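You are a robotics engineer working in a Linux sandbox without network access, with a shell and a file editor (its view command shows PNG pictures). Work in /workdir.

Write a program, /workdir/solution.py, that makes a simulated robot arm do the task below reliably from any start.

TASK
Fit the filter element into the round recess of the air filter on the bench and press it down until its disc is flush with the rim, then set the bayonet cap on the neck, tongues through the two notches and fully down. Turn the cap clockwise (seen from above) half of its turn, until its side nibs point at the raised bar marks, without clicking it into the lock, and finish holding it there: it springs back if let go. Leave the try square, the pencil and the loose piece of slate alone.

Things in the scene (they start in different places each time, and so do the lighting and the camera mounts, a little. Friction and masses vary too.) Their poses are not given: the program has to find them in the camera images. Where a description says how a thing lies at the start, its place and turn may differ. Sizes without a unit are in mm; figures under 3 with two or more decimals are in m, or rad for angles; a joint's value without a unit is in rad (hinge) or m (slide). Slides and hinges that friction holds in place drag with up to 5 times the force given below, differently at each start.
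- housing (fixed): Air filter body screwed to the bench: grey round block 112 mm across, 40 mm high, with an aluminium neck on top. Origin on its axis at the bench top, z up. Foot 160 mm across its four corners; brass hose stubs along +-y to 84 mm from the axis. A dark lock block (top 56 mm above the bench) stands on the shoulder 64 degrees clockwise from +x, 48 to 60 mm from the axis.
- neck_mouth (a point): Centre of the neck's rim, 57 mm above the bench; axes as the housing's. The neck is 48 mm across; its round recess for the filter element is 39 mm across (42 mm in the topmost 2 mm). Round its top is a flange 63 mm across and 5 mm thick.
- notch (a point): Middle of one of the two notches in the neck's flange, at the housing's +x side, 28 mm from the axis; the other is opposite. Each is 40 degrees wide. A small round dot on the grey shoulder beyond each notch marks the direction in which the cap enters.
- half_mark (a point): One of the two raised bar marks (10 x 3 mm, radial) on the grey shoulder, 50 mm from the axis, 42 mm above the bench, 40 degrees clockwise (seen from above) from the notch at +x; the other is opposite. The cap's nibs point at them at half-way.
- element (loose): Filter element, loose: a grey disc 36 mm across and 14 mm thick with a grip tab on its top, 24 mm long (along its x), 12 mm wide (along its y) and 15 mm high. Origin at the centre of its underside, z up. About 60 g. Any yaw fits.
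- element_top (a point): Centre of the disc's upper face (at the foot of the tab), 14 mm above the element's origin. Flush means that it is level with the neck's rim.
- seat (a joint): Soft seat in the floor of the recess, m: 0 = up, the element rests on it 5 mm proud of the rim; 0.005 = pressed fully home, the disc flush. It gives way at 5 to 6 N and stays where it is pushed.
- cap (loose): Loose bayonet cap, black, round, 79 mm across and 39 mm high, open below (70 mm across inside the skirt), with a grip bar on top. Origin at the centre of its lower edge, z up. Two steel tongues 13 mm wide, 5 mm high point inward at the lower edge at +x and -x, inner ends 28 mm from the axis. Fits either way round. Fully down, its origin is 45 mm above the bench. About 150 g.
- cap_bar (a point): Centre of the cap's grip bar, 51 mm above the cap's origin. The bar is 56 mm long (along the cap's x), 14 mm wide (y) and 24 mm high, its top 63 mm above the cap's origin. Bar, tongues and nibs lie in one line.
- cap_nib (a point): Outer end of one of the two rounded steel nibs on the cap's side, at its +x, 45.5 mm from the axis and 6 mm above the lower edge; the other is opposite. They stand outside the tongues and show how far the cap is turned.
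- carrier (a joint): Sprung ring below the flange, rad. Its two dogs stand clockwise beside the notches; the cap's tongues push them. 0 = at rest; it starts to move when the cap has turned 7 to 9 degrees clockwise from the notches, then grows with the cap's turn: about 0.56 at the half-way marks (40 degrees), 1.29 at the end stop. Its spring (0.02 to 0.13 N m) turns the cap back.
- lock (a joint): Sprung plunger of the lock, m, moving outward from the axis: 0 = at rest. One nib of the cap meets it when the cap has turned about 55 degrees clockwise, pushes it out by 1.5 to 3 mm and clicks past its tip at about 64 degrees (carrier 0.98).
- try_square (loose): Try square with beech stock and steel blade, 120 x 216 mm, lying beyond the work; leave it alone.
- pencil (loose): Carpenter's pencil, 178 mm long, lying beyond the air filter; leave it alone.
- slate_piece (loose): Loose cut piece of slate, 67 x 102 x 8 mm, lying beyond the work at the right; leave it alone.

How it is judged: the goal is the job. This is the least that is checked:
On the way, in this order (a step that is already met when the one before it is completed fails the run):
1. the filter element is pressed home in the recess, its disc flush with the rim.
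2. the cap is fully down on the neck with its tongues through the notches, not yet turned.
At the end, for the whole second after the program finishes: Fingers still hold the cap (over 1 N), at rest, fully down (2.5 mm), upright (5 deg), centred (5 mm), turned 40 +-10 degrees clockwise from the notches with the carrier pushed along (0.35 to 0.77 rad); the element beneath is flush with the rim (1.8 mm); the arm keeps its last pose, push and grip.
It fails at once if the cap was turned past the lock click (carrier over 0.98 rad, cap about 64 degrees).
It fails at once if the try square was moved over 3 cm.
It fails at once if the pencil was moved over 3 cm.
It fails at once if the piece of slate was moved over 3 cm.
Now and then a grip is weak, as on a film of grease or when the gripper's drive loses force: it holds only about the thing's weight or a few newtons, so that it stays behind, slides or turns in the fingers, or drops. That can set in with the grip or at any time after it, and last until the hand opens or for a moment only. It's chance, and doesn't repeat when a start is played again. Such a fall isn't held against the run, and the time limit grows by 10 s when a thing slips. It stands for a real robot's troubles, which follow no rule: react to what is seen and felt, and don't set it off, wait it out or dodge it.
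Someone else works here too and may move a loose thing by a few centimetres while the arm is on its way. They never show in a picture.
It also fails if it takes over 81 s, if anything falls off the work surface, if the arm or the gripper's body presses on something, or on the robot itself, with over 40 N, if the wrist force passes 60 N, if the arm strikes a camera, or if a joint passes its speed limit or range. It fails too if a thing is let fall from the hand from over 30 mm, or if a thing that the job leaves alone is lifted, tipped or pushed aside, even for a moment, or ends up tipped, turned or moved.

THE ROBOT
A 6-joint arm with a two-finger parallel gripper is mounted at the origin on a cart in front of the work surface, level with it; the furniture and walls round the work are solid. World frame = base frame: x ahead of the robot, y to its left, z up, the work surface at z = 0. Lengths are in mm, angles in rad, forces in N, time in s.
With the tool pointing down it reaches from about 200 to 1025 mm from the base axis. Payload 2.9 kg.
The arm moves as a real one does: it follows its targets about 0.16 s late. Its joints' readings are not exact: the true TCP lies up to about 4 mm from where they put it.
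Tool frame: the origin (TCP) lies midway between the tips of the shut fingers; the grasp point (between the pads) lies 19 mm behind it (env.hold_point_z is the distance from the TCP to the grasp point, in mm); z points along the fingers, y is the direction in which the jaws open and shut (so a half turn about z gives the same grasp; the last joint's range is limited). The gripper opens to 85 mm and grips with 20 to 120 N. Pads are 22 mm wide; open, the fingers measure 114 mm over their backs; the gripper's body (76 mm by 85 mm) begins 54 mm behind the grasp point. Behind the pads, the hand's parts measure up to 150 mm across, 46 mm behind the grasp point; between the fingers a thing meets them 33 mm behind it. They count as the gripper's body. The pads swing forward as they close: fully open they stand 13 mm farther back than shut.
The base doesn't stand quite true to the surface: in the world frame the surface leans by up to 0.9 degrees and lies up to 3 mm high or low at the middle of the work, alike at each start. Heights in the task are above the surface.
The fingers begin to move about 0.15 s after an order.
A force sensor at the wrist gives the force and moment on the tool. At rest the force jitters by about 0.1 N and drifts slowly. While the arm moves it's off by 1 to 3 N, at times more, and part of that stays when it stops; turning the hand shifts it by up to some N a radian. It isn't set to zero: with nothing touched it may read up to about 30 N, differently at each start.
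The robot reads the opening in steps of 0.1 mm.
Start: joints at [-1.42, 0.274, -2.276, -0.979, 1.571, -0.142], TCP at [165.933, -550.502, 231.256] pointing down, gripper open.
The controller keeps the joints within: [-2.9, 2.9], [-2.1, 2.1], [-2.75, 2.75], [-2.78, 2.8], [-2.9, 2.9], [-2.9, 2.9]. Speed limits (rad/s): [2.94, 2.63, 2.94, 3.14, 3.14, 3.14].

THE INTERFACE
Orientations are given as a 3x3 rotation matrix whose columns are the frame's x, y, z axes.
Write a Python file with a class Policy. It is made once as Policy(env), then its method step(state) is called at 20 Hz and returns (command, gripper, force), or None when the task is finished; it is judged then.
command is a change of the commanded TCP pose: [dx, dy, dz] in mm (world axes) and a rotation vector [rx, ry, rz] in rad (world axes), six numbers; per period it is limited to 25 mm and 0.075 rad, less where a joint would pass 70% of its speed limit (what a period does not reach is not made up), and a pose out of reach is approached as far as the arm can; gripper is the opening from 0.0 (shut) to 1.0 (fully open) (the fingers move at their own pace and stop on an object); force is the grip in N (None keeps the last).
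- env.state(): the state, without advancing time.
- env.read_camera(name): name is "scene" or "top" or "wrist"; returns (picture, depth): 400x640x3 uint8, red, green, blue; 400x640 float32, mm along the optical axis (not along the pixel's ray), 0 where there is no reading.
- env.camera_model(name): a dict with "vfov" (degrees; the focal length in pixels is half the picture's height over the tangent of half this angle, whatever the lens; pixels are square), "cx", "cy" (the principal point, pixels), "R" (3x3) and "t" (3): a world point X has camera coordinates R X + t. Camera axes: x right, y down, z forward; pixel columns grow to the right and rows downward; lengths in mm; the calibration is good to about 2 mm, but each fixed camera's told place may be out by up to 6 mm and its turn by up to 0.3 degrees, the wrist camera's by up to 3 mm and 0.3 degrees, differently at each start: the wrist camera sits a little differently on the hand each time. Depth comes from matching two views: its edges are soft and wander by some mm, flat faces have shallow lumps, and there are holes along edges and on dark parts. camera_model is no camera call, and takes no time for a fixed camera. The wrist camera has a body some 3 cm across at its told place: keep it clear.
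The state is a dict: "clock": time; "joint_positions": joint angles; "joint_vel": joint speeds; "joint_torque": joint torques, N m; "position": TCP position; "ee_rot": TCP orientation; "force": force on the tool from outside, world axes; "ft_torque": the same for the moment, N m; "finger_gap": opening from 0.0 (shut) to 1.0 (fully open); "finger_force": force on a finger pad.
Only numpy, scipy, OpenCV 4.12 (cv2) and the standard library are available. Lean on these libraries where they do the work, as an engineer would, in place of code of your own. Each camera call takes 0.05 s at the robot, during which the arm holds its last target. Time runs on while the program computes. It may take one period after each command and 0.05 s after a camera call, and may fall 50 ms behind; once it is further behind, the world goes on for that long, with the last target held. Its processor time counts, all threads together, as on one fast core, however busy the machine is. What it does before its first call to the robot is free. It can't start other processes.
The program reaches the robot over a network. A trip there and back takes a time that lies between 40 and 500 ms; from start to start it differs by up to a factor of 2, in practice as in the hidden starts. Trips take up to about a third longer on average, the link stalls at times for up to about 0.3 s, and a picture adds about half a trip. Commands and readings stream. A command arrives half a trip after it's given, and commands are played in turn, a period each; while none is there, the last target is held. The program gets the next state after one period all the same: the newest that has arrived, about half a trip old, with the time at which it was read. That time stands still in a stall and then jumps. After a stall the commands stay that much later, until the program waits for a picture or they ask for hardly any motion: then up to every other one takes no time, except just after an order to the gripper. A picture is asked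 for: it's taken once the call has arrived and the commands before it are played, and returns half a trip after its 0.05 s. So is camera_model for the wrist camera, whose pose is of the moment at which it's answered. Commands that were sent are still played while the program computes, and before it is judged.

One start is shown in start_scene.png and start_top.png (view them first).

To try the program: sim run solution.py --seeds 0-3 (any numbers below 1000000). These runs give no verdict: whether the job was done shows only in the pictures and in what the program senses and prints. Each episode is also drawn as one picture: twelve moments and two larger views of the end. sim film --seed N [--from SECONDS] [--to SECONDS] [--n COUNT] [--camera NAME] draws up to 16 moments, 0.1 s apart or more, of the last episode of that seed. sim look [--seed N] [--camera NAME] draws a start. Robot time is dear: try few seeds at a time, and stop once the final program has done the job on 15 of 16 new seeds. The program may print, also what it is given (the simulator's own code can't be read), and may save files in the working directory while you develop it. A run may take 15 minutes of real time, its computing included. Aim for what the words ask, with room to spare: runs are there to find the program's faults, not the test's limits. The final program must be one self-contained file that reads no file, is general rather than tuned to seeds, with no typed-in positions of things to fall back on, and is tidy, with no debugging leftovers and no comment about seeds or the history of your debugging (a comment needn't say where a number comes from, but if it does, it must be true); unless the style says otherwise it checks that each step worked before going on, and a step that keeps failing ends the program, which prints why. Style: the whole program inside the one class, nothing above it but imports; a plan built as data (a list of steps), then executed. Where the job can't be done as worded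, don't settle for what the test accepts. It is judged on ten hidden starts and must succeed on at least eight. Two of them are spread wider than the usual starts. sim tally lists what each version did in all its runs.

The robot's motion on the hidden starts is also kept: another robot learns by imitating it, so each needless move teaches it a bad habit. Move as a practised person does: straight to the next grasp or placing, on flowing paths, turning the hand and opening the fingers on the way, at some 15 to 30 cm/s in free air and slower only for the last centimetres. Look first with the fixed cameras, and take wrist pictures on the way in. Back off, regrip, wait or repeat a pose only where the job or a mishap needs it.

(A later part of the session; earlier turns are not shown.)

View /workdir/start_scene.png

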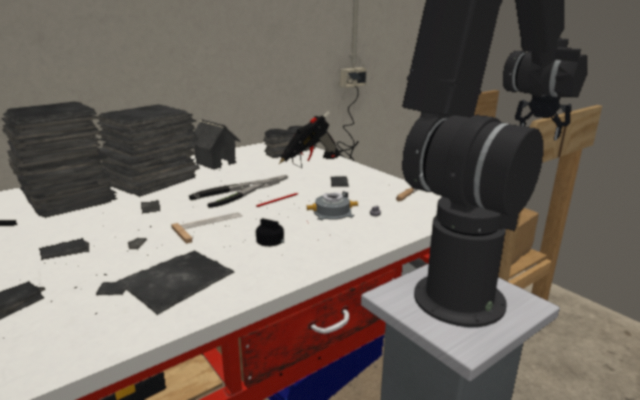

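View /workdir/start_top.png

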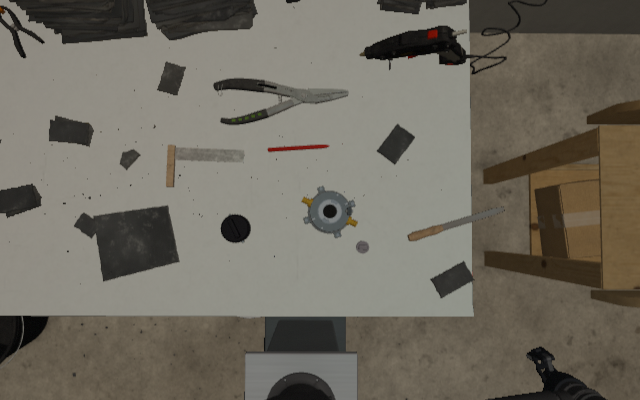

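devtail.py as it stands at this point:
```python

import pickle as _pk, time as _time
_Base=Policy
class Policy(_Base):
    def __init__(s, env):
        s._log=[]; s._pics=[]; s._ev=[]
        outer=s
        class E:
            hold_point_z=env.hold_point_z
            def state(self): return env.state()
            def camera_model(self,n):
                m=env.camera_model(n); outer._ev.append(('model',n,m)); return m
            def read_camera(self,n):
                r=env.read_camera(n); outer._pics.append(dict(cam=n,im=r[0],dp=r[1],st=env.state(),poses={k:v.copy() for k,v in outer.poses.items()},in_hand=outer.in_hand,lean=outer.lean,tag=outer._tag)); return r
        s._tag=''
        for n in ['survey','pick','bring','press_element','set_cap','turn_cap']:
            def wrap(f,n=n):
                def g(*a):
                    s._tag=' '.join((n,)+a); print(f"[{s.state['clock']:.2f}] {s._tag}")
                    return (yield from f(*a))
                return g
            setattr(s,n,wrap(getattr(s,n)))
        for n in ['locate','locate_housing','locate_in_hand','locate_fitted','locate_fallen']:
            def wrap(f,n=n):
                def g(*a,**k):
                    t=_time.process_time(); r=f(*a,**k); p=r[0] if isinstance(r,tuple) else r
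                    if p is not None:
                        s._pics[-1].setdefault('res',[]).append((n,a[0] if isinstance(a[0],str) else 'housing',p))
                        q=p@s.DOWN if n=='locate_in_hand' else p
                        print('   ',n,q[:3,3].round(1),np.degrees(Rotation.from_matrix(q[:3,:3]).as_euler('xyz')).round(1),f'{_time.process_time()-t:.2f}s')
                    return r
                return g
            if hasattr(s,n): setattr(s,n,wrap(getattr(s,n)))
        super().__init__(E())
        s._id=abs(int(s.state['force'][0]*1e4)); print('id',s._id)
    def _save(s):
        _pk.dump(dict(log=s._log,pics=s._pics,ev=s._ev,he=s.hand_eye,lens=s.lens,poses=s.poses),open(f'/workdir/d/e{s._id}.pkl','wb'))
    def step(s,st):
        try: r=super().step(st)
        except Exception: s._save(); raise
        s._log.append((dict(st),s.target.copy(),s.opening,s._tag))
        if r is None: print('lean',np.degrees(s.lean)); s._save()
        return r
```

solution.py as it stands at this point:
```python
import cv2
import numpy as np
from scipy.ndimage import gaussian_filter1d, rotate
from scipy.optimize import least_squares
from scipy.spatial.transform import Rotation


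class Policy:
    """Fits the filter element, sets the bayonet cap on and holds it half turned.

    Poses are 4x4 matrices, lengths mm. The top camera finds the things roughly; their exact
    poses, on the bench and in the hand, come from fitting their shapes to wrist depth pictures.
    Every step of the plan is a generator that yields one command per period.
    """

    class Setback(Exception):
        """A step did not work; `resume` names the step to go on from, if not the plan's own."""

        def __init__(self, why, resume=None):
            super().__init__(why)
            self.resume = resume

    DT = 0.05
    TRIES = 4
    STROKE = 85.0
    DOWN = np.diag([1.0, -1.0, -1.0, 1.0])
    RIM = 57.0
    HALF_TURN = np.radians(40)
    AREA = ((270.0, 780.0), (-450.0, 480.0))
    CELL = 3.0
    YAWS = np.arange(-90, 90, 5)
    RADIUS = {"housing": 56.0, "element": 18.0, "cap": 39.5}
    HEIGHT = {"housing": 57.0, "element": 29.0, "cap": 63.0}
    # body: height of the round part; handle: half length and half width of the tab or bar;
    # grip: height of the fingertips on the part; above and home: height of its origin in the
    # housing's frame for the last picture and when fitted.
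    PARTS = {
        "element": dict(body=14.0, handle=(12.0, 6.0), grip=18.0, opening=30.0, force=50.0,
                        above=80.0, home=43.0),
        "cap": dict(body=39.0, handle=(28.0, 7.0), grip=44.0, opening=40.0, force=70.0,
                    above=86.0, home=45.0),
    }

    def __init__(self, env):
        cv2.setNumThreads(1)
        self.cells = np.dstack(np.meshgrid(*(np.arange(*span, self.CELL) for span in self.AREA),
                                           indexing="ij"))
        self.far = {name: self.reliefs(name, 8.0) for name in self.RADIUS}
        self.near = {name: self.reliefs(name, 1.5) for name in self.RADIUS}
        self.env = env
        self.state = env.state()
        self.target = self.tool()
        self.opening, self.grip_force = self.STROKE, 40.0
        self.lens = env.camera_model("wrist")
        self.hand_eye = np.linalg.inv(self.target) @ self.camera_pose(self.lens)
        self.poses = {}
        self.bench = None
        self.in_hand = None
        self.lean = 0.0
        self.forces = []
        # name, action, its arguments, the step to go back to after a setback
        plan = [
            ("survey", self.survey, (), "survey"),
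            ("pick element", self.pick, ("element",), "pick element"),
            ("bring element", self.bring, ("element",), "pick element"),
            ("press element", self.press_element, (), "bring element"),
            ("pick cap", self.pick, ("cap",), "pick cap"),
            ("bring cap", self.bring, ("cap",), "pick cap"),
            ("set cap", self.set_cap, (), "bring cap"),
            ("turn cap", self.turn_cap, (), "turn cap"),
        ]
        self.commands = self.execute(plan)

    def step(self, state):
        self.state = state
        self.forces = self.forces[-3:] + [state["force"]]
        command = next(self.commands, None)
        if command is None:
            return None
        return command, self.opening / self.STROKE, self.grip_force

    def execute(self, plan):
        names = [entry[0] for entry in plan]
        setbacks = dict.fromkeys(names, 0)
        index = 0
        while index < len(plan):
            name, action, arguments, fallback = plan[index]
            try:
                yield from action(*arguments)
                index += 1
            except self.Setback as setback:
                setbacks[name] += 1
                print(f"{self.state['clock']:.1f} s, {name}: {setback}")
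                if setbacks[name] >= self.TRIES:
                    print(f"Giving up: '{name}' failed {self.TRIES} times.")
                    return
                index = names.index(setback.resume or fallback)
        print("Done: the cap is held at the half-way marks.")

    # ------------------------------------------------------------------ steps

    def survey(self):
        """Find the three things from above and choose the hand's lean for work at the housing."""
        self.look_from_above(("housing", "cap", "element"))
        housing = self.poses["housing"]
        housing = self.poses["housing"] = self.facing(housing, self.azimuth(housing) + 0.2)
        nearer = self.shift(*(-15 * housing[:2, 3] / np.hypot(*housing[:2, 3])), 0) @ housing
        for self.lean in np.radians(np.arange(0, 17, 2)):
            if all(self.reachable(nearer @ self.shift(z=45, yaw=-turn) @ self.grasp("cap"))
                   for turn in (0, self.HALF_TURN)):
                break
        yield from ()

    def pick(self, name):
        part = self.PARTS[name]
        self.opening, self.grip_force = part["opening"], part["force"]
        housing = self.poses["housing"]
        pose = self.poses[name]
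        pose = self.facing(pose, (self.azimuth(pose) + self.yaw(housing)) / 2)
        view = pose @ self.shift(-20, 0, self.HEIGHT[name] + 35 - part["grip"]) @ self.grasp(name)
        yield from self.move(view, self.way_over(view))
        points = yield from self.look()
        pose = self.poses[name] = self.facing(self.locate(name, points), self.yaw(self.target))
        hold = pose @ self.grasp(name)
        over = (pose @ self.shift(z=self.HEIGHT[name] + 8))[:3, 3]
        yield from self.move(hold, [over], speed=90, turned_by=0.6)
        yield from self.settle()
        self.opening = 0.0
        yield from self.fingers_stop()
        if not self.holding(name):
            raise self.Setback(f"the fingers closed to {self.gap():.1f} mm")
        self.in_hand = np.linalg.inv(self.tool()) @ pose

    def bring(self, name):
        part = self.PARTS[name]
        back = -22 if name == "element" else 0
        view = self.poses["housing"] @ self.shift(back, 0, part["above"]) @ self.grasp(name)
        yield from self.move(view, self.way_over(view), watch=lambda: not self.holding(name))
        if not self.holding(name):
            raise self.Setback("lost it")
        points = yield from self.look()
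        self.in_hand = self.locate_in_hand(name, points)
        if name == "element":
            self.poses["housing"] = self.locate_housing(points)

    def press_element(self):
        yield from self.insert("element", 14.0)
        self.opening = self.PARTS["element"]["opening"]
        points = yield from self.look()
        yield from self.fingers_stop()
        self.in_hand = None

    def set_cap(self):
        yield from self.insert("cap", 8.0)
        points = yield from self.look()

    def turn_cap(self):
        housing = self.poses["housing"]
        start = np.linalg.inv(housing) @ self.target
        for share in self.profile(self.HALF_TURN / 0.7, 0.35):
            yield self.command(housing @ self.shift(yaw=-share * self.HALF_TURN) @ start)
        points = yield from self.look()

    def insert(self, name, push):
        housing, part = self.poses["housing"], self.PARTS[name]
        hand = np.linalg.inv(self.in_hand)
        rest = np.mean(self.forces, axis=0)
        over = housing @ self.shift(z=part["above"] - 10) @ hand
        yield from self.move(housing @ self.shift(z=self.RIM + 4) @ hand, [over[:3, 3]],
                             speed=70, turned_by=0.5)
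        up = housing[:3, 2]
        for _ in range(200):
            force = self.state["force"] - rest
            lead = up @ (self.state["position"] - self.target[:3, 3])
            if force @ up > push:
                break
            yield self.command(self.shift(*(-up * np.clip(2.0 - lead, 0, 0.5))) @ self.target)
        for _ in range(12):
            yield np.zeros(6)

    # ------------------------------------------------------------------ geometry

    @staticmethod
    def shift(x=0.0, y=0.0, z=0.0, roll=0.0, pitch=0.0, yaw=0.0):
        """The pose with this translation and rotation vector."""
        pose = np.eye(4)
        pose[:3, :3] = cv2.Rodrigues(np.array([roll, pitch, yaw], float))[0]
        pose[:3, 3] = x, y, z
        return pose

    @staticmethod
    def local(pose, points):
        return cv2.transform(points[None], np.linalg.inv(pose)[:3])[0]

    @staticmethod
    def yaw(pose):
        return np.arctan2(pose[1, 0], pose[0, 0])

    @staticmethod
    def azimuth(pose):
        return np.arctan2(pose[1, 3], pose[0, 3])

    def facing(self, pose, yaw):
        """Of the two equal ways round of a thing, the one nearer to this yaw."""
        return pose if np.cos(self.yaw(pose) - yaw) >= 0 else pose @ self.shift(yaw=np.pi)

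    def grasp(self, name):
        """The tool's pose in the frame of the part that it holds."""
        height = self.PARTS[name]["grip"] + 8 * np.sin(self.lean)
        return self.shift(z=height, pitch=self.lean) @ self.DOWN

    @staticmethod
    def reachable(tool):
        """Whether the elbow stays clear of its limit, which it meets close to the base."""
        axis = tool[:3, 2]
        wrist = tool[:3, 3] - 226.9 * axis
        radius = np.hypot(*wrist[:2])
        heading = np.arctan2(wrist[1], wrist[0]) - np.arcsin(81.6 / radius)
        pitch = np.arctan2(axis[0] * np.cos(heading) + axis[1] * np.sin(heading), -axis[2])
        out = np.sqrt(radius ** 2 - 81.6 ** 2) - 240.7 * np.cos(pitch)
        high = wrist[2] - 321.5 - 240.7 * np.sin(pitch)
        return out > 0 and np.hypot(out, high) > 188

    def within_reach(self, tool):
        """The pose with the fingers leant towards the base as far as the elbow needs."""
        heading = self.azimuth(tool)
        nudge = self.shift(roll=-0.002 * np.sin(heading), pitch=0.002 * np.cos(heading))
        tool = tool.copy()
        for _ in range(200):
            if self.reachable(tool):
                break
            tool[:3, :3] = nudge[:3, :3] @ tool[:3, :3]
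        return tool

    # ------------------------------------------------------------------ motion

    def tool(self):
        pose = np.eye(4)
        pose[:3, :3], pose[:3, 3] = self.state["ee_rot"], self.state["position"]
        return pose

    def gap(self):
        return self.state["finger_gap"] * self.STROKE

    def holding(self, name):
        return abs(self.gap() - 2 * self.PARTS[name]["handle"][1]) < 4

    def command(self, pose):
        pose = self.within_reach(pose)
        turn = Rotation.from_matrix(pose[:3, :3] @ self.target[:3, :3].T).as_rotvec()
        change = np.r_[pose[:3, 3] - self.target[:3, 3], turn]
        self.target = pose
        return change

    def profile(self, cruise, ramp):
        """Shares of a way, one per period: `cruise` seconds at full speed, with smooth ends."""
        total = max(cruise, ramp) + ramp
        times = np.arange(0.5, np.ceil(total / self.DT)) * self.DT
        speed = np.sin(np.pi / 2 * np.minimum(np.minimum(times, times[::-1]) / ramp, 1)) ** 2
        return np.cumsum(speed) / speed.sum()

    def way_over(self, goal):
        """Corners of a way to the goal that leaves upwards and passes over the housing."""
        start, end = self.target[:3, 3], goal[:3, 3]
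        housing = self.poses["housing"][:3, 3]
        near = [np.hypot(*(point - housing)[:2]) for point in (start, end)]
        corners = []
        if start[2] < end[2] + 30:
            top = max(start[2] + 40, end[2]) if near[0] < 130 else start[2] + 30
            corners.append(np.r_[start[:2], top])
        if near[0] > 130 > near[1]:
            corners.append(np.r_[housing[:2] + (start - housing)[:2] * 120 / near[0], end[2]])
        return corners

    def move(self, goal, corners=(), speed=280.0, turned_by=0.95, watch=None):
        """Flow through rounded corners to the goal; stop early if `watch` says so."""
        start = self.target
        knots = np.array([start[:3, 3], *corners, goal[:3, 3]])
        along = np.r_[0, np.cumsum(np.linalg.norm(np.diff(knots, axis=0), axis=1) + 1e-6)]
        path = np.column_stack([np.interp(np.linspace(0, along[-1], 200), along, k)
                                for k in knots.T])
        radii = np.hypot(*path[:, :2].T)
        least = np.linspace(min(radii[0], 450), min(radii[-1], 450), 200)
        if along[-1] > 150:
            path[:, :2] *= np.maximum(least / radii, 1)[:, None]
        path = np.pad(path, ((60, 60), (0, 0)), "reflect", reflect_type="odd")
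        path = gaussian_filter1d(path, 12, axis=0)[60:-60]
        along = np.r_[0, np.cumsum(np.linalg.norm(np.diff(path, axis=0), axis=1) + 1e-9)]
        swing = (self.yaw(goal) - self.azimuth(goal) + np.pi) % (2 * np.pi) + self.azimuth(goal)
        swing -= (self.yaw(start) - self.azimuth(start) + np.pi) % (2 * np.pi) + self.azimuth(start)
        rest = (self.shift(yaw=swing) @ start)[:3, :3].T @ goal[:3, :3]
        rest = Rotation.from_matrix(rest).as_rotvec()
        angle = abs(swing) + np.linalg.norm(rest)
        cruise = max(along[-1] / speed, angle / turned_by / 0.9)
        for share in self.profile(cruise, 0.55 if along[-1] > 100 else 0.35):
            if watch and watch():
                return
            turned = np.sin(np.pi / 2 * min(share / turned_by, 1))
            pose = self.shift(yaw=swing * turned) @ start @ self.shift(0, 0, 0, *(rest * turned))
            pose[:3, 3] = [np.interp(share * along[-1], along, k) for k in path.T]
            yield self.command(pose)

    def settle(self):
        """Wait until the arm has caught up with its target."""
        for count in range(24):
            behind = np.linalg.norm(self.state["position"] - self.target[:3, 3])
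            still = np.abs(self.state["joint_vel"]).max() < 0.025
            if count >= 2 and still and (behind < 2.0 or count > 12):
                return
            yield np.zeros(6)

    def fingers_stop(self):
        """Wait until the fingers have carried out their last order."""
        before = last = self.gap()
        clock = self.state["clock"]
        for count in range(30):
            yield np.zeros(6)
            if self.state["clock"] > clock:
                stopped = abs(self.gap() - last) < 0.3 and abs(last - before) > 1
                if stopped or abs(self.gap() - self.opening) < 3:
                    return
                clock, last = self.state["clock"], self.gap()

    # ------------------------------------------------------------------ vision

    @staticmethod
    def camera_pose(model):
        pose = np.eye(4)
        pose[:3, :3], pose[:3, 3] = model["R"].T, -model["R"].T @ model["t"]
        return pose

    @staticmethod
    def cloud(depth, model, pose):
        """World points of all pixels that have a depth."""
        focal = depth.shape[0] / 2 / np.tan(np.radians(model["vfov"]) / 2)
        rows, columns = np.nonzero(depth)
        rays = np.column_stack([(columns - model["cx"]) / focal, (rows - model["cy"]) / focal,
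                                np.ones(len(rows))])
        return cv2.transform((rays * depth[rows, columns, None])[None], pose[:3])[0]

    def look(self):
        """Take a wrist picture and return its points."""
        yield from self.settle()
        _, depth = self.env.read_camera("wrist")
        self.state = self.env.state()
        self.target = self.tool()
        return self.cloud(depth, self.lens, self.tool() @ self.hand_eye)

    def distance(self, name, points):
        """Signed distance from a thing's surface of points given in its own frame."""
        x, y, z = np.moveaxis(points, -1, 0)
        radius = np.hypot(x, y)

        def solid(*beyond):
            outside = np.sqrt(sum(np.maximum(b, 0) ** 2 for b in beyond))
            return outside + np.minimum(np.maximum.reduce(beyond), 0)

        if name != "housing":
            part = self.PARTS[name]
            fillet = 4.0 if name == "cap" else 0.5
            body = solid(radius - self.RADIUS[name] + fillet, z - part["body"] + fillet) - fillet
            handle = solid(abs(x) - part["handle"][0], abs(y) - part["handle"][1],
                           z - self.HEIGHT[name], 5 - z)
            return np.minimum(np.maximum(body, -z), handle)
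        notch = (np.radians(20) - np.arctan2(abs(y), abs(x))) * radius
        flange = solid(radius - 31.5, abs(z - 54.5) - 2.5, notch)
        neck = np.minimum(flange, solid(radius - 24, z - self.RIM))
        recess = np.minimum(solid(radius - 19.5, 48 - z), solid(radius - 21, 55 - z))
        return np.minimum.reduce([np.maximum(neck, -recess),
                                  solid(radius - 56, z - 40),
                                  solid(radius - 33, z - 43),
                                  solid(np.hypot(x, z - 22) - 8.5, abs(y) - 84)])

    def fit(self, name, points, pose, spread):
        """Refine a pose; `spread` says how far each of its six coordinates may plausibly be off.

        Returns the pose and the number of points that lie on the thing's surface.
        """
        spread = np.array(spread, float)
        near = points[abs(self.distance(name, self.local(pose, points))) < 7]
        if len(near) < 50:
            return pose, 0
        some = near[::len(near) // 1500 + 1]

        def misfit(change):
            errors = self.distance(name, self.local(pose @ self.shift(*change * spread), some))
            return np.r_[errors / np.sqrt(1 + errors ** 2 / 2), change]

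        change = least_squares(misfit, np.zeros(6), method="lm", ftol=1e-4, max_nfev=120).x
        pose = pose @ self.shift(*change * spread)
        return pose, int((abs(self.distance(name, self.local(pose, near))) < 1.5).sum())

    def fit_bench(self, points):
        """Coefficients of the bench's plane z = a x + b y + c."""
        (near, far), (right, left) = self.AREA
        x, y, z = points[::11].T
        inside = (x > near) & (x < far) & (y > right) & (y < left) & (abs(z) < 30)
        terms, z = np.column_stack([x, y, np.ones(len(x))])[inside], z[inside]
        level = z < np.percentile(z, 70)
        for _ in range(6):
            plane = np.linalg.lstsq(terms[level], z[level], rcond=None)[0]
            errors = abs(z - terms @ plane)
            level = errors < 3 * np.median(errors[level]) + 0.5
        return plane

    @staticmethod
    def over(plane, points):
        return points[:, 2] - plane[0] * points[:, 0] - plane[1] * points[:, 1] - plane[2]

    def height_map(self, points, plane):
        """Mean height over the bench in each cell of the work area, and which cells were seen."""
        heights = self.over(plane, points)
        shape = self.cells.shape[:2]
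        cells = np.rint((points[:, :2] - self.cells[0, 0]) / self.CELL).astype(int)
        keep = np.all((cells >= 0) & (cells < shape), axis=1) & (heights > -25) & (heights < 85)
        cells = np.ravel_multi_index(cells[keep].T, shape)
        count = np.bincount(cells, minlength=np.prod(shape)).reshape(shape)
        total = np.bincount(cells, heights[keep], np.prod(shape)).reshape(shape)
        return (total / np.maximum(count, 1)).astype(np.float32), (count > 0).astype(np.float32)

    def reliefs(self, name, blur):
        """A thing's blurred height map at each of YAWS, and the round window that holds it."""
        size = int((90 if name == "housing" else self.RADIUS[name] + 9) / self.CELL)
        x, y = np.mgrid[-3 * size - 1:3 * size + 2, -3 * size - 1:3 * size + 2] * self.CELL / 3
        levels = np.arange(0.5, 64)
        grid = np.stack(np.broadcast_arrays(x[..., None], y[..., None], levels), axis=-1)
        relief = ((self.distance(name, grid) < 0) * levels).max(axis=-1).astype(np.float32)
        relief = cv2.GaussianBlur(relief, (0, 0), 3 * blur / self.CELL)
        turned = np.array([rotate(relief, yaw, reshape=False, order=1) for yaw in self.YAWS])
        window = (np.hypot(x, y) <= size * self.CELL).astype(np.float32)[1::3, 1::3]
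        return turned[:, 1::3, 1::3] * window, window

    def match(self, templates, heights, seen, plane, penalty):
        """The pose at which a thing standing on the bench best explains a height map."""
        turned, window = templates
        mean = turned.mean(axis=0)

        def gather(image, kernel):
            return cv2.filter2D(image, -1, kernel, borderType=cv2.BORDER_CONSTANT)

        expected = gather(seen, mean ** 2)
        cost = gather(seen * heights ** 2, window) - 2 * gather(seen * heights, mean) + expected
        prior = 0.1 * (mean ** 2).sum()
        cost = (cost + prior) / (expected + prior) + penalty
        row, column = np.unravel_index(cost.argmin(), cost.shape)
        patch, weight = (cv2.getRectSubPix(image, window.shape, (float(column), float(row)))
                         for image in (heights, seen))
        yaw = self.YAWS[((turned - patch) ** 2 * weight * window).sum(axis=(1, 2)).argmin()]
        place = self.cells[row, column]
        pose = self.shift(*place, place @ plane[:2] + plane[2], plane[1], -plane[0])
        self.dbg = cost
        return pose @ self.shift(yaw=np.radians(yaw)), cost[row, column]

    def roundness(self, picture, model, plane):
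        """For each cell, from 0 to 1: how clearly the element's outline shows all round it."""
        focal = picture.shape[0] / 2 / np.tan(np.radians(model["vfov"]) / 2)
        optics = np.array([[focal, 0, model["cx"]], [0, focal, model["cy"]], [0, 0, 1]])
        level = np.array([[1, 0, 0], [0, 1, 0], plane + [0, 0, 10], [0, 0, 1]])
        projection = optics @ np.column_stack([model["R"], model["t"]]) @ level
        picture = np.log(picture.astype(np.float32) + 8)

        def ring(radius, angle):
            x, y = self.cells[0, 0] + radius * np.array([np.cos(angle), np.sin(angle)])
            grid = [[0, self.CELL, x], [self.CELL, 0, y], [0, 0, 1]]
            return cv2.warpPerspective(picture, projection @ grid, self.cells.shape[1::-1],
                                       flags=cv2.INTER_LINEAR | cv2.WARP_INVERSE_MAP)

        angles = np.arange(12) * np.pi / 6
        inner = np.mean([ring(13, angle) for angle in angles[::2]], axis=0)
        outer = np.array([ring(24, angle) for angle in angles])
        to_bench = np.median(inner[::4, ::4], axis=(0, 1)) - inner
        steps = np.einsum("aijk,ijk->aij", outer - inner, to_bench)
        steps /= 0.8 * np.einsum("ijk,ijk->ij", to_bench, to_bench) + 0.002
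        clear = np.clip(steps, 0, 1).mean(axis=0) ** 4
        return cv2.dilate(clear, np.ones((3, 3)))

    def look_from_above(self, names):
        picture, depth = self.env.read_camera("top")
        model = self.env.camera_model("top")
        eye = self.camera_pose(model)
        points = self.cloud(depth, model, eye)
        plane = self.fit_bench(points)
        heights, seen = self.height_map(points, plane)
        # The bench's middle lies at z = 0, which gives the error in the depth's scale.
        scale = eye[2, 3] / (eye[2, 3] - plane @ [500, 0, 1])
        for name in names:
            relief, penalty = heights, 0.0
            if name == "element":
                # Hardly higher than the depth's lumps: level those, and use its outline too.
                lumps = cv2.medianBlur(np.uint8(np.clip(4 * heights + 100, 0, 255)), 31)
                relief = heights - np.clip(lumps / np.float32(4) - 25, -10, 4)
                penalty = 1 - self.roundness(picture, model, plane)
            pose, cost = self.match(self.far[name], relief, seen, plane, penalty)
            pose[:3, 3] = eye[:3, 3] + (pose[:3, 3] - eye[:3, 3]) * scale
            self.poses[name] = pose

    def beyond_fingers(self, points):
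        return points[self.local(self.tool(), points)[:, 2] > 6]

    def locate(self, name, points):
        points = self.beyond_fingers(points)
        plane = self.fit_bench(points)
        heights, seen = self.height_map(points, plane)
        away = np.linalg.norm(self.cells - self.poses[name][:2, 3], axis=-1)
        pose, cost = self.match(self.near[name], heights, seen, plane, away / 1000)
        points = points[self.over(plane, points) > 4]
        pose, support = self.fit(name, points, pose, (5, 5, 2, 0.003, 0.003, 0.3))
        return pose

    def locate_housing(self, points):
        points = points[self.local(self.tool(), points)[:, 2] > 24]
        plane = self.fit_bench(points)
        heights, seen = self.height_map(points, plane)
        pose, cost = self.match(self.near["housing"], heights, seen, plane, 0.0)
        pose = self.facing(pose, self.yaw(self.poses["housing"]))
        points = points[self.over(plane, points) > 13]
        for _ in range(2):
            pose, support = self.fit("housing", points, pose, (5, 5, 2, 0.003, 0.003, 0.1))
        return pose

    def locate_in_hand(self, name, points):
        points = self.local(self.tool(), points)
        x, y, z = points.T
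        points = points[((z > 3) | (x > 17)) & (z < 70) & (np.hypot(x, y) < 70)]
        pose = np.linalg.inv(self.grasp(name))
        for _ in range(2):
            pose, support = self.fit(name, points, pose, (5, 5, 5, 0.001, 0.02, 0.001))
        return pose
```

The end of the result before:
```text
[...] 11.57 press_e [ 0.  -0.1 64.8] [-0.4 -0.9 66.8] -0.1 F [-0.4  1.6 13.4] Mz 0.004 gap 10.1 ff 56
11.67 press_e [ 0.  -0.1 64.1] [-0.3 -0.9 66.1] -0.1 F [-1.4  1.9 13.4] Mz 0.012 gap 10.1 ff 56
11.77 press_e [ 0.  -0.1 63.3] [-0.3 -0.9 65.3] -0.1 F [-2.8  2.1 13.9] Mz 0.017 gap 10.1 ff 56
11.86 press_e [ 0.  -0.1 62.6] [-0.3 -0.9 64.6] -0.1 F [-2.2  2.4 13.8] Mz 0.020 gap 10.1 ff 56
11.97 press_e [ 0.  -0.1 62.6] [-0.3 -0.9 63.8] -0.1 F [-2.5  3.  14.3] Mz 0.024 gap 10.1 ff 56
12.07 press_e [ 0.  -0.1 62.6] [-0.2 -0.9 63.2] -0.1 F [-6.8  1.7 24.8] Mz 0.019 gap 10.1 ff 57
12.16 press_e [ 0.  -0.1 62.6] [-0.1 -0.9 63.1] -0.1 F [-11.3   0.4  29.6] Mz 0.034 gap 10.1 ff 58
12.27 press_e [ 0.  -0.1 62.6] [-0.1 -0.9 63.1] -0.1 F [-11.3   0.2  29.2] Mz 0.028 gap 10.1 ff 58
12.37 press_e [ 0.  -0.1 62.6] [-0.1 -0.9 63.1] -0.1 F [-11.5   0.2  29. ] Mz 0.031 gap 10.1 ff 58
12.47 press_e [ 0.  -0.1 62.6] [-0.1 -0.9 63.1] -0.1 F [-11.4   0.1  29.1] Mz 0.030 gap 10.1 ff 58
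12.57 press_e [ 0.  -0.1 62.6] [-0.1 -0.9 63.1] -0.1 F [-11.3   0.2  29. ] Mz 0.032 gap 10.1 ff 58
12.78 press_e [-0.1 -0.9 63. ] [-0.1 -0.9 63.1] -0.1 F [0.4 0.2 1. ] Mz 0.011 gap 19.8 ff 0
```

```bash
cd /workdir; cp solution.py v1_solution.py; python3 - <<'E'
s=open('solution.py').read()
def between(a,b,new):
    global s
    i=s.index(a); j=s.index(b,i) if b else len(s); s=s[:i]+new+s[j:]
between("    # body: height","    def step(",'''    # body: height of the round part; handle: half length and half width of the tab or bar;
    # grip: height of the fingertips on the part; above, entry and home: heights of its origin on
    # the housing for the last picture, where the slow descent begins, and when it is fitted.
    PARTS = {
        "element": dict(body=14.0, handle=(12.0, 6.0), grip=19.0, opening=30.0, force=50.0,
                        above=74.0, entry=61.0, home=43.0),
        "cap": dict(body=39.0, handle=(28.0, 7.0), grip=45.0, opening=40.0, force=35.0,
                    above=88.0, entry=61.0, home=45.0),
    }

    def __init__(self, env):
        cv2.setNumThreads(1)
        axes = [np.arange(*span, self.CELL) for span in self.AREA]
        self.cells = np.dstack(np.meshgrid(*axes, indexing="ij"))
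        self.far = {name: self.reliefs(name, 8.0) for name in self.RADIUS}
        self.near = {name: self.reliefs(name, 1.5) for name in self.RADIUS}
        self.env = env
        self.state = env.state()
        self.recent = [self.state]
        self.target = self.tool()
        self.opening, self.grip_force = self.STROKE, 40.0
        self.lens = env.camera_model("wrist")
        self.hand_eye = np.linalg.inv(self.target) @ self.camera_pose(self.lens)
        self.centred = False
        self.poses = {}
        self.ruled_out = []
        self.held = None
        self.in_hand = None
        self.unloaded = None
        self.lean = 0.0
        # name, action, its arguments, the step to go back to after a setback
        plan = [
            ("survey", self.survey, (), "survey"),
            ("find element", self.find, ("element",), "find element"),
            ("grip element", self.grip, ("element",), "find element"),
            ("bring element", self.bring, ("element",), "find element"),
            ("press element", self.lower, ("element",), "bring element"),
            ("release element", self.release_element, (), "grip element"),
            ("find cap", self.find, ("cap",), "find cap"),
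            ("grip cap", self.grip, ("cap",), "find cap"),
            ("bring cap", self.bring, ("cap",), "find cap"),
            ("set cap", self.lower, ("cap",), "bring cap"),
            ("turn cap", self.turn_cap, (), "grip cap"),
        ]
        self.commands = self.execute(plan)

''')
s=s.replace('''        self.forces = self.forces[-3:] + [state["force"]]''','''        self.recent = self.recent[-2:] + [state]''')
between("    def pick(self","    # ------------------------------------------------------------------ geometry",'''    def find(self, name):
        """Go to just above a part and measure its pose; look farther afield if it is gone."""
        self.opening = self.PARTS[name]["opening"]
        for clearance in (35, 150, 35):
            guess = self.poses[name]
            yaw = (self.azimuth(guess) + self.yaw(self.poses["housing"])) / 2
            upright = self.shift(*guess[:3, 3], yaw=self.yaw(self.facing(guess, yaw)))
            rise = self.HEIGHT[name] + clearance - self.PARTS[name]["grip"]
            yield from self.travel(upright @ self.shift(-20, 0, rise) @ self.grasp(name))
            pose = self.locate(name, (yield from self.look()))
            if pose is not None:
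                self.poses[name] = self.facing(pose, self.yaw(self.target))
                if clearance < 100 and np.hypot(*(pose - guess)[:2, 3]) < 70:
                    return
            elif clearance > 100:
                break
        self.ruled_out.append(guess[:2, 3])
        self.look_from_above((name,))
        raise self.Setback(f"the {name} is not where it was expected")

    def grip(self, name):
        part, pose = self.PARTS[name], self.poses[name]
        if self.tilt(pose) > 40:
            raise self.Setback(f"the {name} has fallen over")
        over = pose @ self.shift(z=self.HEIGHT[name] + 10)
        corners = [over[:3, 3]] if self.local(over, self.target[None, :3, 3])[0, 2] > 0 else []
        rest = self.force()
        arrived = yield from self.move(pose @ self.grasp(name), corners, 90, 0.6,
                                       lambda: np.linalg.norm(self.state["force"] - rest) > 15)
        if not arrived:
            yield from self.back_off()
            raise self.Setback("the fingers met something on the way down")
        self.opening, self.grip_force = 0.0, part["force"]
        yield from self.fingers_stop()
        if not self.firm(name):
            raise self.Setback(f"no firm grip: the fingers are {self.gap():.1f} mm apart "
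                               f"and press with {self.state['finger_force']:.0f} N")
        self.held, self.in_hand = name, np.linalg.inv(self.tool()) @ pose
        self.unloaded = rest

    def bring(self, name):
        """Carry the part to just above the neck and measure it and the housing in one picture."""
        part = self.PARTS[name]
        if self.is_in_place(name, self.tool() @ self.in_hand):
            return
        view = self.poses["housing"] @ self.shift(z=part["above"]) @ self.grasp(name)
        arrived = yield from self.travel(view)
        points = (yield from self.look()) if arrived else None
        yield from self.check_held(name)
        if not arrived:
            raise self.Setback("something is in the way", f"bring {name}")
        in_hand = self.locate_in_hand(name, points)
        if in_hand is None or not self.well_held(name, in_hand):
            yield from self.put_back(name)
            raise self.Setback(f"the {name} had slid too far in the fingers")
        self.in_hand, self.unloaded = in_hand, self.force()
        self.poses["housing"] = self.locate_housing(name, points)

    def lower(self, name):
        """Lower the part along the housing's axis, by feel, until it meets its hard stop."""
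        part, housing = self.PARTS[name], self.poses["housing"]
        start = min(self.on_housing()[2, 3], part["entry"])
        goal = housing @ self.shift(z=start) @ np.linalg.inv(self.in_hand)
        over = goal[:3, 3] + housing[:3, 2] * (self.on_housing()[2, 3] - start) / 2
        yield from self.move(goal, [over], 60, 0.6,
                             lambda: not self.holding(name) or self.load()[2] > 10)
        drag = []
        for _ in range(200):
            yield from self.check_held(name)
            left, push = self.on_housing()[2, 3] - part["home"], self.load()[2]
            # The element's seat drags over the last 5 mm; its hard stop shows above that drag.
            limit = 6.0
            if name == "element" and left < 6.5:
                if 1.2 < left < 4.2:
                    drag.append(push)
                limit = np.median(drag) + 5 if drag and left <= 1.2 else 35.0
            if push > min(limit, 35) or np.linalg.norm(self.load()) > 42 or left < -9:
                break
            speed = np.clip((left - 1) / 0.3, 2.0, 8.0)
            lead = housing[:3, 2] @ (self.state["position"] - self.target[:3, 3])
            stalled = self.state["clock"] == self.recent[-2]["clock"] or lead > 3 + push / 30
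            yield self.comply(0.0 if stalled else -speed * self.DT)
        yield self.comply(0.3 if left < 2 else 1.5)
        if abs(left) > 1.5 or push < 4:
            in_hand = self.locate_in_hand(name, (yield from self.look()))
            if in_hand is not None and name == "cap":
                self.in_hand = in_hand
            if not self.is_in_place(name, self.tool() @ self.in_hand, 1.5):
                yield from self.back_off()
                raise self.Setback(f"the {name} stopped {left:.1f} mm short")

    def release_element(self):
        """Let go, and check in a picture that the disc is level with the rim."""
        self.opening, self.held = self.PARTS["element"]["opening"], None
        yield self.comply(1.0)
        yield from self.fingers_stop()
        housing = self.poses["housing"]
        x, y, z = self.local(housing, (yield from self.look())).T
        radius, low = np.hypot(x, y), abs(z - self.RIM) < 9
        disc = z[low & (radius < 16) & (abs(y) > 9) & (x > -4)]
        rim = z[low & (radius > 23) & (radius < 29) & (abs(y) > 14) & (x > -4)]
        if min(len(disc), len(rim)) < 20:
            raise self.Setback("the element is not in the recess", "find element")
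        proud = np.median(disc) - np.median(rim)
        self.poses["element"] = housing @ self.shift(z=self.PARTS["element"]["home"] + proud)
        self.dbg = proud
        if proud > 0.9:
            raise self.Setback(f"the element stands {proud:.1f} mm proud")

    def turn_cap(self):
        """Turn to the marks and check the result; failing that, turn back and let go."""
        start = self.yaw(self.on_housing())
        turned = yield from self.twist(-self.HALF_TURN - start)
        in_hand = self.locate_in_hand("cap", (yield from self.look()))
        if in_hand is not None:
            self.in_hand = in_hand
        cap = self.on_housing()
        error = np.degrees(self.yaw(cap) + self.HALF_TURN)
        self.dbg = error, cap[:3, 3]
        if (in_hand is not None and self.firm("cap") and abs(error) < 4
                and self.is_in_place("cap", self.tool() @ in_hand, 1.5)):
            return
        why = (f"the cap is {error:.0f} degrees off the marks, {cap[2, 3]:.1f} mm over the bench "
               f"and held with {self.state['finger_force']:.0f} N")
        yield from self.twist(-turned)
        yield from self.settle()
        self.poses["cap"] = self.tool() @ self.in_hand
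        self.opening, self.held = self.PARTS["cap"]["opening"], None
        yield from self.fingers_stop()
        raise self.Setback(why, "find cap")

    # ------------------------------------------------------------------ handling

    def gap(self):
        return self.state["finger_gap"] * self.STROKE

    def holding(self, name):
        return self.gap() > 2 * self.PARTS[name]["handle"][1] - 5

    def firm(self, name):
        """Whether the pads lie flat on the tab or bar and press as hard as they were told to."""
        excess = self.gap() - 2 * self.PARTS[name]["handle"][1]
        return -4 < excess < 1.5 and self.state["finger_force"] > 0.4 * self.grip_force

    def well_held(self, name, in_hand):
        slip = self.grasp(name) @ in_hand
        overlap = self.HEIGHT[name] - np.linalg.inv(in_hand)[2, 3]
        return self.tilt(slip) < 14 and overlap > 4

    def force(self):
        return np.mean([state["force"] for state in self.recent], axis=0)

    def load(self):
        """Force on the held part from what it touches, in the housing's axes."""
        return (self.state["force"] - self.unloaded) @ self.poses["housing"][:3, :3]

    def on_housing(self):
        """The held part's pose in the housing's frame."""
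        return np.linalg.inv(self.poses["housing"]) @ self.tool() @ self.in_hand

    def is_in_place(self, name, pose, proud=6.5):
        """Whether a part at this pose sits in or on the neck, at most `proud` above its home."""
        pose = np.linalg.inv(self.poses["housing"]) @ pose
        return (np.hypot(*pose[:2, 3]) < 4.5 and self.tilt(pose) < 4
                and pose[2, 3] < self.PARTS[name]["home"] + proud)

    def check_held(self, name):
        """If the part has left the fingers, note where to look for it and go back to that."""
        if self.holding(name):
            return
        self.opening, self.held = self.PARTS[name]["opening"], None
        housing, pose = self.poses["housing"], self.tool() @ self.in_hand
        if np.hypot(*(pose - housing)[:2, 3]) < 60 + self.RADIUS[name]:
            level = housing[2, 3] + self.RIM + 10
        else:
            level = min(housing[2, 3], self.poses[name][2, 3]) + 10
        self.poses[name] = self.shift(*pose[:2, 3], level, yaw=self.yaw(pose))
        yield from self.fingers_stop()
        raise self.Setback(f"the {name} slipped out of the fingers", f"find {name}")

    def put_back(self, name):
        """Set a badly held part down where it was picked up, by feel, and let go."""
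        yield from self.travel(self.poses[name] @ self.shift(z=22) @ self.grasp(name))
        yield from self.settle()
        rest = self.force()
        for _ in range(50):
            yield from self.check_held(name)
            if (self.state["force"] - rest)[2] > 4:
                break
            yield self.command(self.shift(z=-0.4) @ self.target)
        self.opening, self.held = self.PARTS[name]["opening"], None
        yield from self.fingers_stop()

    def comply(self, rise, turn=0.0):
        """One period's move along and about the housing's axis that keeps the part on that axis
        while it is free, and gives way to side forces while it is not."""
        housing, side = self.poses["housing"], self.load()[:2]
        if np.hypot(*side) > 3:
            aside = np.clip(0.008 * side, -0.1, 0.1)
        else:
            aside = np.clip(-0.07 * self.on_housing()[:2, 3], -0.1, 0.1)
        change = housing @ self.shift(*aside, rise, yaw=turn) @ np.linalg.inv(housing)
        return self.command(change @ self.target)

    def twist(self, angle):
        """Turn the cap while bearing lightly on it; returns how far, less if it jams."""
        rest, done = self.state["ft_torque"][2], 0.0
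        for share in self.profile(abs(angle) / 0.7, 0.35):
            if abs(self.state["ft_torque"][2] - rest) > 0.9:
                break
            rise = np.clip(0.005 * (self.load()[2] - 7), -0.03, 0.1)
            yield self.comply(rise, share * angle - done)
            done = share * angle
        return done

''')
s=s.replace('''    def facing(self''','''    @staticmethod
    def tilt(pose):
        """Degrees by which a pose's z axis is off the vertical."""
        return np.degrees(np.arccos(np.clip(pose[2, 2], -1, 1)))

    def facing(self''')
between('''    def gap(self):
        return self.state["finger_gap"] * self.STROKE

    def holding(self, name):
        return abs''',"    def command(","")
between("    def way_over(","        swing = (self.yaw(goal)",'''    def travel(self, goal):
        """Move through free air: up from where the hand is, over the things and round the base."""
        start, end = self.target[:3, 3], goal[:3, 3]
        hang = self.PARTS[self.held]["grip"] if self.held else 0.0
        width = self.RADIUS[self.held] if self.held else 30.0
        floor = self.poses["housing"][2, 3] + 35 + hang
        high = np.r_[start[:2], max(start[2], floor)]
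        way = np.linspace(high, end, 60)
        radii = np.hypot(*way[:, :2].T)
        least = np.linspace(min(radii[0], 445), min(radii[-1], 445), len(way))
        way[:, :2] *= np.maximum(least / radii, 1)[:, None]
        for name, pose in self.poses.items():
            if name != self.held:
                beyond = np.hypot(*(way[:, :2] - pose[:2, 3]).T) - self.RADIUS[name] - width
                top = pose[2, 3] + self.HEIGHT[name] + hang + 16
                way[:, 2] = np.maximum(way[:, 2], top - 0.6 * np.maximum(beyond - 15, 0))
        if way[0, 2] > start[2] + 10:
            way[:, 2] = np.maximum(way[:, 2], np.linspace(way[0, 2], end[2], len(way)))
        rest = self.force()

        def trouble():
            blocked = np.linalg.norm(self.state["force"] - rest) > 25
            return blocked or (self.held and not self.holding(self.held))

        return (yield from self.move(goal, way, 280, 0.95, trouble))

    def move(self, goal, corners, speed, turned_by, trouble):
        """Flow through rounded corners to the goal, with the hand turned by the share `turned_by`
        of the way. Returns whether it got there: it brakes as soon as `trouble` says so."""
        start = self.target
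        knots = np.array([start[:3, 3], *corners, goal[:3, 3]])
        along = np.r_[0, np.cumsum(np.linalg.norm(np.diff(knots, axis=0), axis=1) + 1e-6)]
        path = np.column_stack([np.interp(np.linspace(0, along[-1], 300), along, k)
                                for k in knots.T])
        path = np.pad(path, ((120, 120), (0, 0)), "reflect", reflect_type="odd")
        path = gaussian_filter1d(path, 300 * min(0.09, 20 / along[-1]), axis=0)[120:-120]
        along = np.r_[0, np.cumsum(np.linalg.norm(np.diff(path, axis=0), axis=1) + 1e-9)]
''')
between("        for share in self.profile(cruise,","    def settle(",'''        for share in self.profile(cruise, 0.55 if along[-1] > 100 else 0.4):
            if trouble():
                return False
            turned = np.sin(np.pi / 2 * min(share / turned_by, 1))
            pose = self.shift(yaw=swing * turned) @ start @ self.shift(0, 0, 0, *(rest * turned))
            pose[:3, 3] = [np.interp(share * along[-1], along, k) for k in path.T]
            yield self.command(pose)
        return True

    def back_off(self):
        """Take the load off a contact at once."""
        self.state = self.env.state()
        clear = self.target.copy()
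        clear[:3, 3] = self.state["position"] + [0, 0, 3]
        change = clear[:3, 3] - self.target[:3, 3]
        for _ in range(2):
            yield self.command(self.shift(*change / 2) @ self.target)

''')
s=s.replace('''        self.state = self.env.state()
        clear = self.target.copy()
        clear[:3, 3] = self.state["position"] + [0, 0, 3]
        change = clear[:3, 3] - self.target[:3, 3]
''','''        change = self.state["position"] + [0, 0, 3] - self.target[:3, 3]
''')
s=s.replace("it brakes as soon as","it stops as soon as")
s=s.replace('''        self.target = self.tool()
        return self.cloud(depth, self.lens, self.tool() @ self.hand_eye)
''','''        if np.linalg.norm(self.state["position"] - self.target[:3, 3]) > 6:
            self.target = self.tool()
        points = self.cloud(depth, self.lens, self.hand_eye)
        if not self.centred:
            # The pads stand evenly about the tool's axis, which shows the camera's side offset.
            x, y, z = points.T
            pads = y[(abs(z + 22) < 6) & (abs(x - 11) < 6) & (abs(y) < self.gap() / 2 + 14)]
            offset = (np.median(pads[pads > 0]) + np.median(pads[pads < 0])) / 2
            if abs(offset) < 5:
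                self.hand_eye[1, 3] -= offset
                points[:, 1] -= offset
            self.centred = True
        return self.local(np.linalg.inv(self.tool()), points)
''')
s=s.replace("        self.dbg = cost\n","")
s=s.replace('''            pose, cost = self.match(self.far[name], relief''','''            for place in self.ruled_out:
                penalty = penalty + (np.linalg.norm(self.cells - place, axis=-1) < 30)
            pose = self.match(self.far[name], relief''')
s=s.replace("yaw=np.radians(yaw)), cost[row, column]","yaw=np.radians(yaw))")
s=s.replace('''        Returns the pose and the number of points that lie on the thing's surface.
        """''','''"""''').replace('''may plausibly be off.

"""''','''may be off."""''')
s=s.replace("            return pose, 0\n","            return pose\n")
s=s.replace('''        pose = pose @ self.shift(*change * spread)
        return pose, int((abs(self.distance(name, self.local(pose, near))) < 1.5).sum())
''','''        return pose @ self.shift(*change * spread)

    def agreement(self, name, points, pose):
        """Share of the points in and close round a part's outline that lie on its surface."""
        points = self.local(pose, points)
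        around = points[(np.hypot(*points[:, :2].T) < self.RADIUS[name] + 3)
                        & (points[:, 2] > 3) & (points[:, 2] < self.HEIGHT[name] + 6)]
        on = around[abs(self.distance(name, around)) < 1.5]
        body = on[:, 2] < self.PARTS[name]["body"] + 2
        if min(body.sum(), (~body).sum()) < 30:
            return 0.0
        return len(on) / len(around)
''')
between("    def beyond_fingers",None,'''    def locate(self, name, points):
        """The pose of a part that lies in view of the wrist camera, or None."""
        points = points[self.local(self.tool(), points)[:, 2] > 6]
        plane = self.fit_bench(points)
        heights, seen = self.height_map(points, plane)
        away = np.linalg.norm(self.cells - self.poses[name][:2, 3], axis=-1)
        pose = self.match(self.near[name], heights, seen, plane, away / 1000)
        points = points[self.over(plane, points) > 4]
        pose = self.fit(name, points, pose, (5, 5, 2, 0.003, 0.003, 0.3))
        self.dbg = self.agreement(name, points, pose)
        if self.agreement(name, points, pose) > 0.75:
            return pose
        return self.locate_fallen(name, points)

    def locate_fallen(self, name, points):
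        return None

    def locate_housing(self, held, points):
        """The housing's pose, refined from a picture taken above it."""
        pose = self.poses["housing"]
        points = points[self.over(self.fit_bench(points), points) > 13]
        points = points[self.local(self.tool(), points)[:, 2] > 10]
        points = points[self.distance(held, self.local(self.tool() @ self.in_hand, points)) > 4]
        for _ in range(3):
            pose = self.fit("housing", points, pose, (5, 5, 2, 0.003, 0.003, 0.1))
        return pose

    def locate_in_hand(self, name, points):
        """The held part's pose in the tool's frame, or None; it may have slid between the pads."""
        points = self.local(self.tool(), points)
        x, y, z = points.T
        fingers = (z < 3) & (x < 15) & (abs(y) > self.PARTS[name]["handle"][1] - 2)
        points = points[~fingers & (z > -30) & (z < 75) & (np.hypot(x, y) < 70)]
        points = points[self.local(self.poses["housing"], self.local(np.linalg.inv(self.tool()),
                                                                     points))[:, 2] > self.RIM + 2]
        if len(points) < 100:
            return None
        some = points[::len(points) // 300 + 1]
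        slides = [self.shift(along, 0, down, pitch=np.radians(tip)) @ np.linalg.inv(self.grasp(name))
                  for along in (0, -4, 4) for down in range(-4, 17, 4) for tip in range(-24, 25, 8)]
        errors = self.distance(name, np.array([self.local(pose, some) for pose in slides]))
        pose = slides[np.minimum(abs(errors), 4).sum(axis=1).argmin()]
        for _ in range(2):
            pose = self.fit(name, points, pose, (5, 5, 5, 0.002, 0.05, 0.01))
        self.dbg = self.agreement(name, points, pose)
        return pose if self.agreement(name, points, pose) > 0.6 else None
''')
open('solution.py','w').write(s)
s=open('devtail.py').read()
s=s.replace("['survey','pick','bring','press_element','set_cap','turn_cap']","['survey','find','grip','bring','lower','release_element','turn_cap']")
s=s.replace("return (yield from f(*a))","""r=yield from f(*a)
                    if n in('release_element','turn_cap'): print('    ->',getattr(s,'dbg',''))
                    if n=='lower': print('    ->',s.on_housing()[:3,3].round(1),s.load().round(1))
                    return r""").replace("""                    s._tag=' '.join((n,)+a); print(f"[{s.state['clock']:.2f}] {s._tag}")""","""                    s._tag=' '.join((n,)+a); print(f"[{s.state['clock']:.1f}] {s._tag}")""")
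s=s.replace("s._pics[-1].setdefault('res',[]).append((n,a[0] if isinstance(a[0],str) else 'housing',p))","s._pics[-1].setdefault('res',[]).append((n,a[0] if n!='locate_housing' else 'housing',p))")
s=s.replace("f'{_time.process_time()-t:.2f}s')","f'{_time.process_time()-t:.2f}s',getattr(s,'dbg',''))\n                    else: print('   ',n,None,getattr(s,'dbg',''))")
s=s.replace("tag=outer._tag","tag=outer._tag,he=outer.hand_eye.copy()").replace("import pickle as _pk","np.set_printoptions(suppress=True,precision=2)\nimport pickle as _pk")
open('devtail.py','w').write(s)
E
cat solution.py devtail.py > dev.py; sim run dev.py --seeds 3-6
```

```text
seed 3: ran (25.27 s, 0.61 s of it while the program computed)
  peaks (forces smoothed over 0.04 s; joint_speed as a share of its limit): {'wrist_N': 26.36, 'joint_speed': 0.32}; upsets: ['element was moved 25 mm at 2.9 s']
  printed:
    id 38007
    [0.0] survey
    [0.0] find element
        locate [401.3 256.3   1.7] [  0.5   0.6 -28.6] 0.11s 0.9377962085308057
    [4.5] grip element
    [5.9] bring element
        locate_in_hand [-0.1 -0.1 19.1] [-0.1  0.   0.2] 0.05s 0.9888957433682912
        locate_housing [501.9  61.4  -1.4] [  0.5   0.7 -23.2] 0.17s 0.9888957433682912
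    [7.8] lower element
        -> [ 0.2  0.3 42.9] [-8.7 -2.  22.3]
    [11.8] release_element
        -> 0.028662725438813652
    [12.4] find cap
        locate [ 551.3 -117.8   -4.6] [ -0.2   0.9 -78.6] 0.10s 0.9416479190101237
    [14.4] grip cap
    [16.0] bring cap
        locate_in_hand [-0.7 -0.1 45.4] [ 0.1 -0.2  0.3] 0.07s 0.9614239859935804
        locate_housing [501.5  61.9  -1.7] [  0.4   0.6 -23.1] 0.09s 0.9614239859935804
    [18.0] lower cap
        -> [ 1.2  0.4 45.2] [-0.9 -2.5  8.2]
    [21.7] turn_cap
        locate_in_hand [-1.1 -0.2 45.4] [-0.  -0.5 -0.2] 0.06s 0.9601975070753297
        -> (np.float64(0.9817181052507267), array([ 1.52,  0.72, 45.24]))
    Done: the cap is held at the half-way marks.
    lean 0.0
seed 4: ran (25.11 s, 0.62 s of it while the program computed)
  peaks (forces smoothed over 0.04 s; joint_speed as a share of its limit): {'wrist_N': 24.33, 'joint_speed': 0.32}
  printed:
    id 95690
    [0.0] survey
    [0.0] find element
        locate [498.7 239.5  -2.4] [0.5 0.4 1. ] 0.13s 0.9548914575697772
    [4.4] grip element
    [6.1] bring element
        locate_in_hand [ 0.2  0.6 19.2] [-0.   0.2 -0.1] 0.07s 0.9796905222437138
        locate_housing [572.    1.5  -5.7] [  0.6   0.6 -23.6] 0.20s 0.9796905222437138
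    [8.0] lower element
        -> [-0.2  0.2 42.5] [-7.1  0.6 21. ]
    [12.2] release_element
        -> -0.0969319343307049
    [12.9] find cap
        locate [ 524.5 -244.8  -10.3] [  0.5   0.9 -30.2] 0.10s 0.9284947679098471
    [14.7] grip cap
    [16.4] bring cap
        locate_in_hand [ 0.4  0.4 45.2] [-0.  -0.1 -0.1] 0.06s 0.9625402719379675
        locate_housing [571.3   1.6  -6.5] [  0.4   0.6 -23.7] 0.08s 0.9625402719379675
    [18.3] lower cap
        -> [-0.2 -0.1 45.2] [-2.  -2.1  9.4]
    [21.8] turn_cap
        locate_in_hand [-0.   0.4 45.2] [ 0.  -0.5 -0.3] 0.06s 0.9682672466677821
        -> (np.float64(0.15140608258193497), array([-0.87,  0.04, 45.27]))
    Done: the cap is held at the half-way marks.
    lean 0.0
seed 5: ran (25.52 s, 0.72 s of it while the program computed)
  peaks (forces smoothed over 0.04 s; joint_speed as a share of its limit): {'wrist_N': 25.44, 'joint_speed': 0.46}
  printed:
    id 17439
    [0.0] survey
    [0.0] find element
        locate [ 518.5 -250.9   -8.9] [ 0.7 -0.  29.1] 0.11s 0.9613230194718592
    [3.2] grip element
    [4.8] bring element
        locate_in_hand [ 0.8  0.  19.2] [ 0.   0.4 -0.2] 0.06s 0.9809885931558935
        locate_housing [496.1 -12.   -4.5] [  0.6   0.6 -12.1] 0.18s 0.9809885931558935
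    [6.7] lower element
        -> [ 0.4  0.1 42.6] [-5.4  2.2 21.6]
    [10.9] release_element
        -> -0.019724703197212534
    [11.6] find cap
        locate [490.5 229.9  -1.5] [ 0.4 -0.4 62.9] 0.12s 0.9397418478260869
    [14.2] grip cap
    [15.8] bring cap
        locate_in_hand [ 0.9 -0.1 45.5] [0.  0.1 0.3] 0.06s 0.9593477262287552
        locate_housing [495.9 -12.1  -5. ] [  0.4   0.5 -11.9] 0.10s 0.9593477262287552
    [18.4] lower cap
        -> [ 1.1  0.2 45.1] [-1.7 -0.2  8.5]
    [22.1] turn_cap
        locate_in_hand [ 0.6 -0.3 45.4] [-0.  -0.2  0.1] 0.06s 0.9583601756954612
        -> (np.float64(0.17596047913422752), array([-0.3 , -0.09, 45.11]))
    Done: the cap is held at the half-way marks.
    lean 0.0
seed 6: ran (27.96 s, 0.58 s of it while the program computed)
  peaks (forces smoothed over 0.04 s; joint_speed as a share of its limit): {'wrist_N': 23.7, 'joint_speed': 0.41}
  printed:
    id 40797
    [0.0] survey
    [0.0] find element
        locate [ 454.9 -232.    -4.7] [ 1.1 -0.  21.2] 0.11s 0.9493002376551359
    [3.1] grip element
    [7.0] bring element
        locate_in_hand [ 2.1  0.3 20. ] [-0.   4.  -0.6] 0.08s 0.9769985974754558
        locate_housing [440.9   6.4  -0.8] [ 0.7  0.5 -7. ] 0.15s 0.9769985974754558
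    [11.0] lower element
        -> [ 0.4  0.1 43. ] [-8.8  0.9 21.3]
    [14.9] release_element
        -> -0.023065833600732333
    [15.7] find cap
        locate [554.8 182.1   1.2] [  0.5   0.5 -24.6] 0.11s 0.9401611867912417
    [17.5] grip cap
    [19.1] bring cap
        locate_in_hand [ 2.5  0.2 46. ] [ 0.   3.7 -0.3] 0.06s 0.9594109413984057
        locate_housing [440.9   5.6  -1.1] [ 0.7  0.4 -6.5] 0.09s 0.9594109413984057
    [21.1] lower cap
        -> [ 0.3  0.6 45.1] [-3.2  0.1 11.7]
    [24.8] turn_cap
        locate_in_hand [ 2.   0.1 46. ] [0.2 3.4 0.3] 0.07s 0.9583486914854404
        -> (np.float64(-0.27239426448485415), array([-0.51,  0.67, 45.23]))
    Done: the cap is held at the half-way marks.
    lean 4.0
seed 3 drawn, picture: /workdir/pics/film_40_3.png
seed 4 drawn, picture: /workdir/pics/film_40_4.png
seed 5 drawn, picture: /workdir/pics/film_40_5.png
seed 6 drawn, picture: /workdir/pics/film_40_6.png
4 run
```

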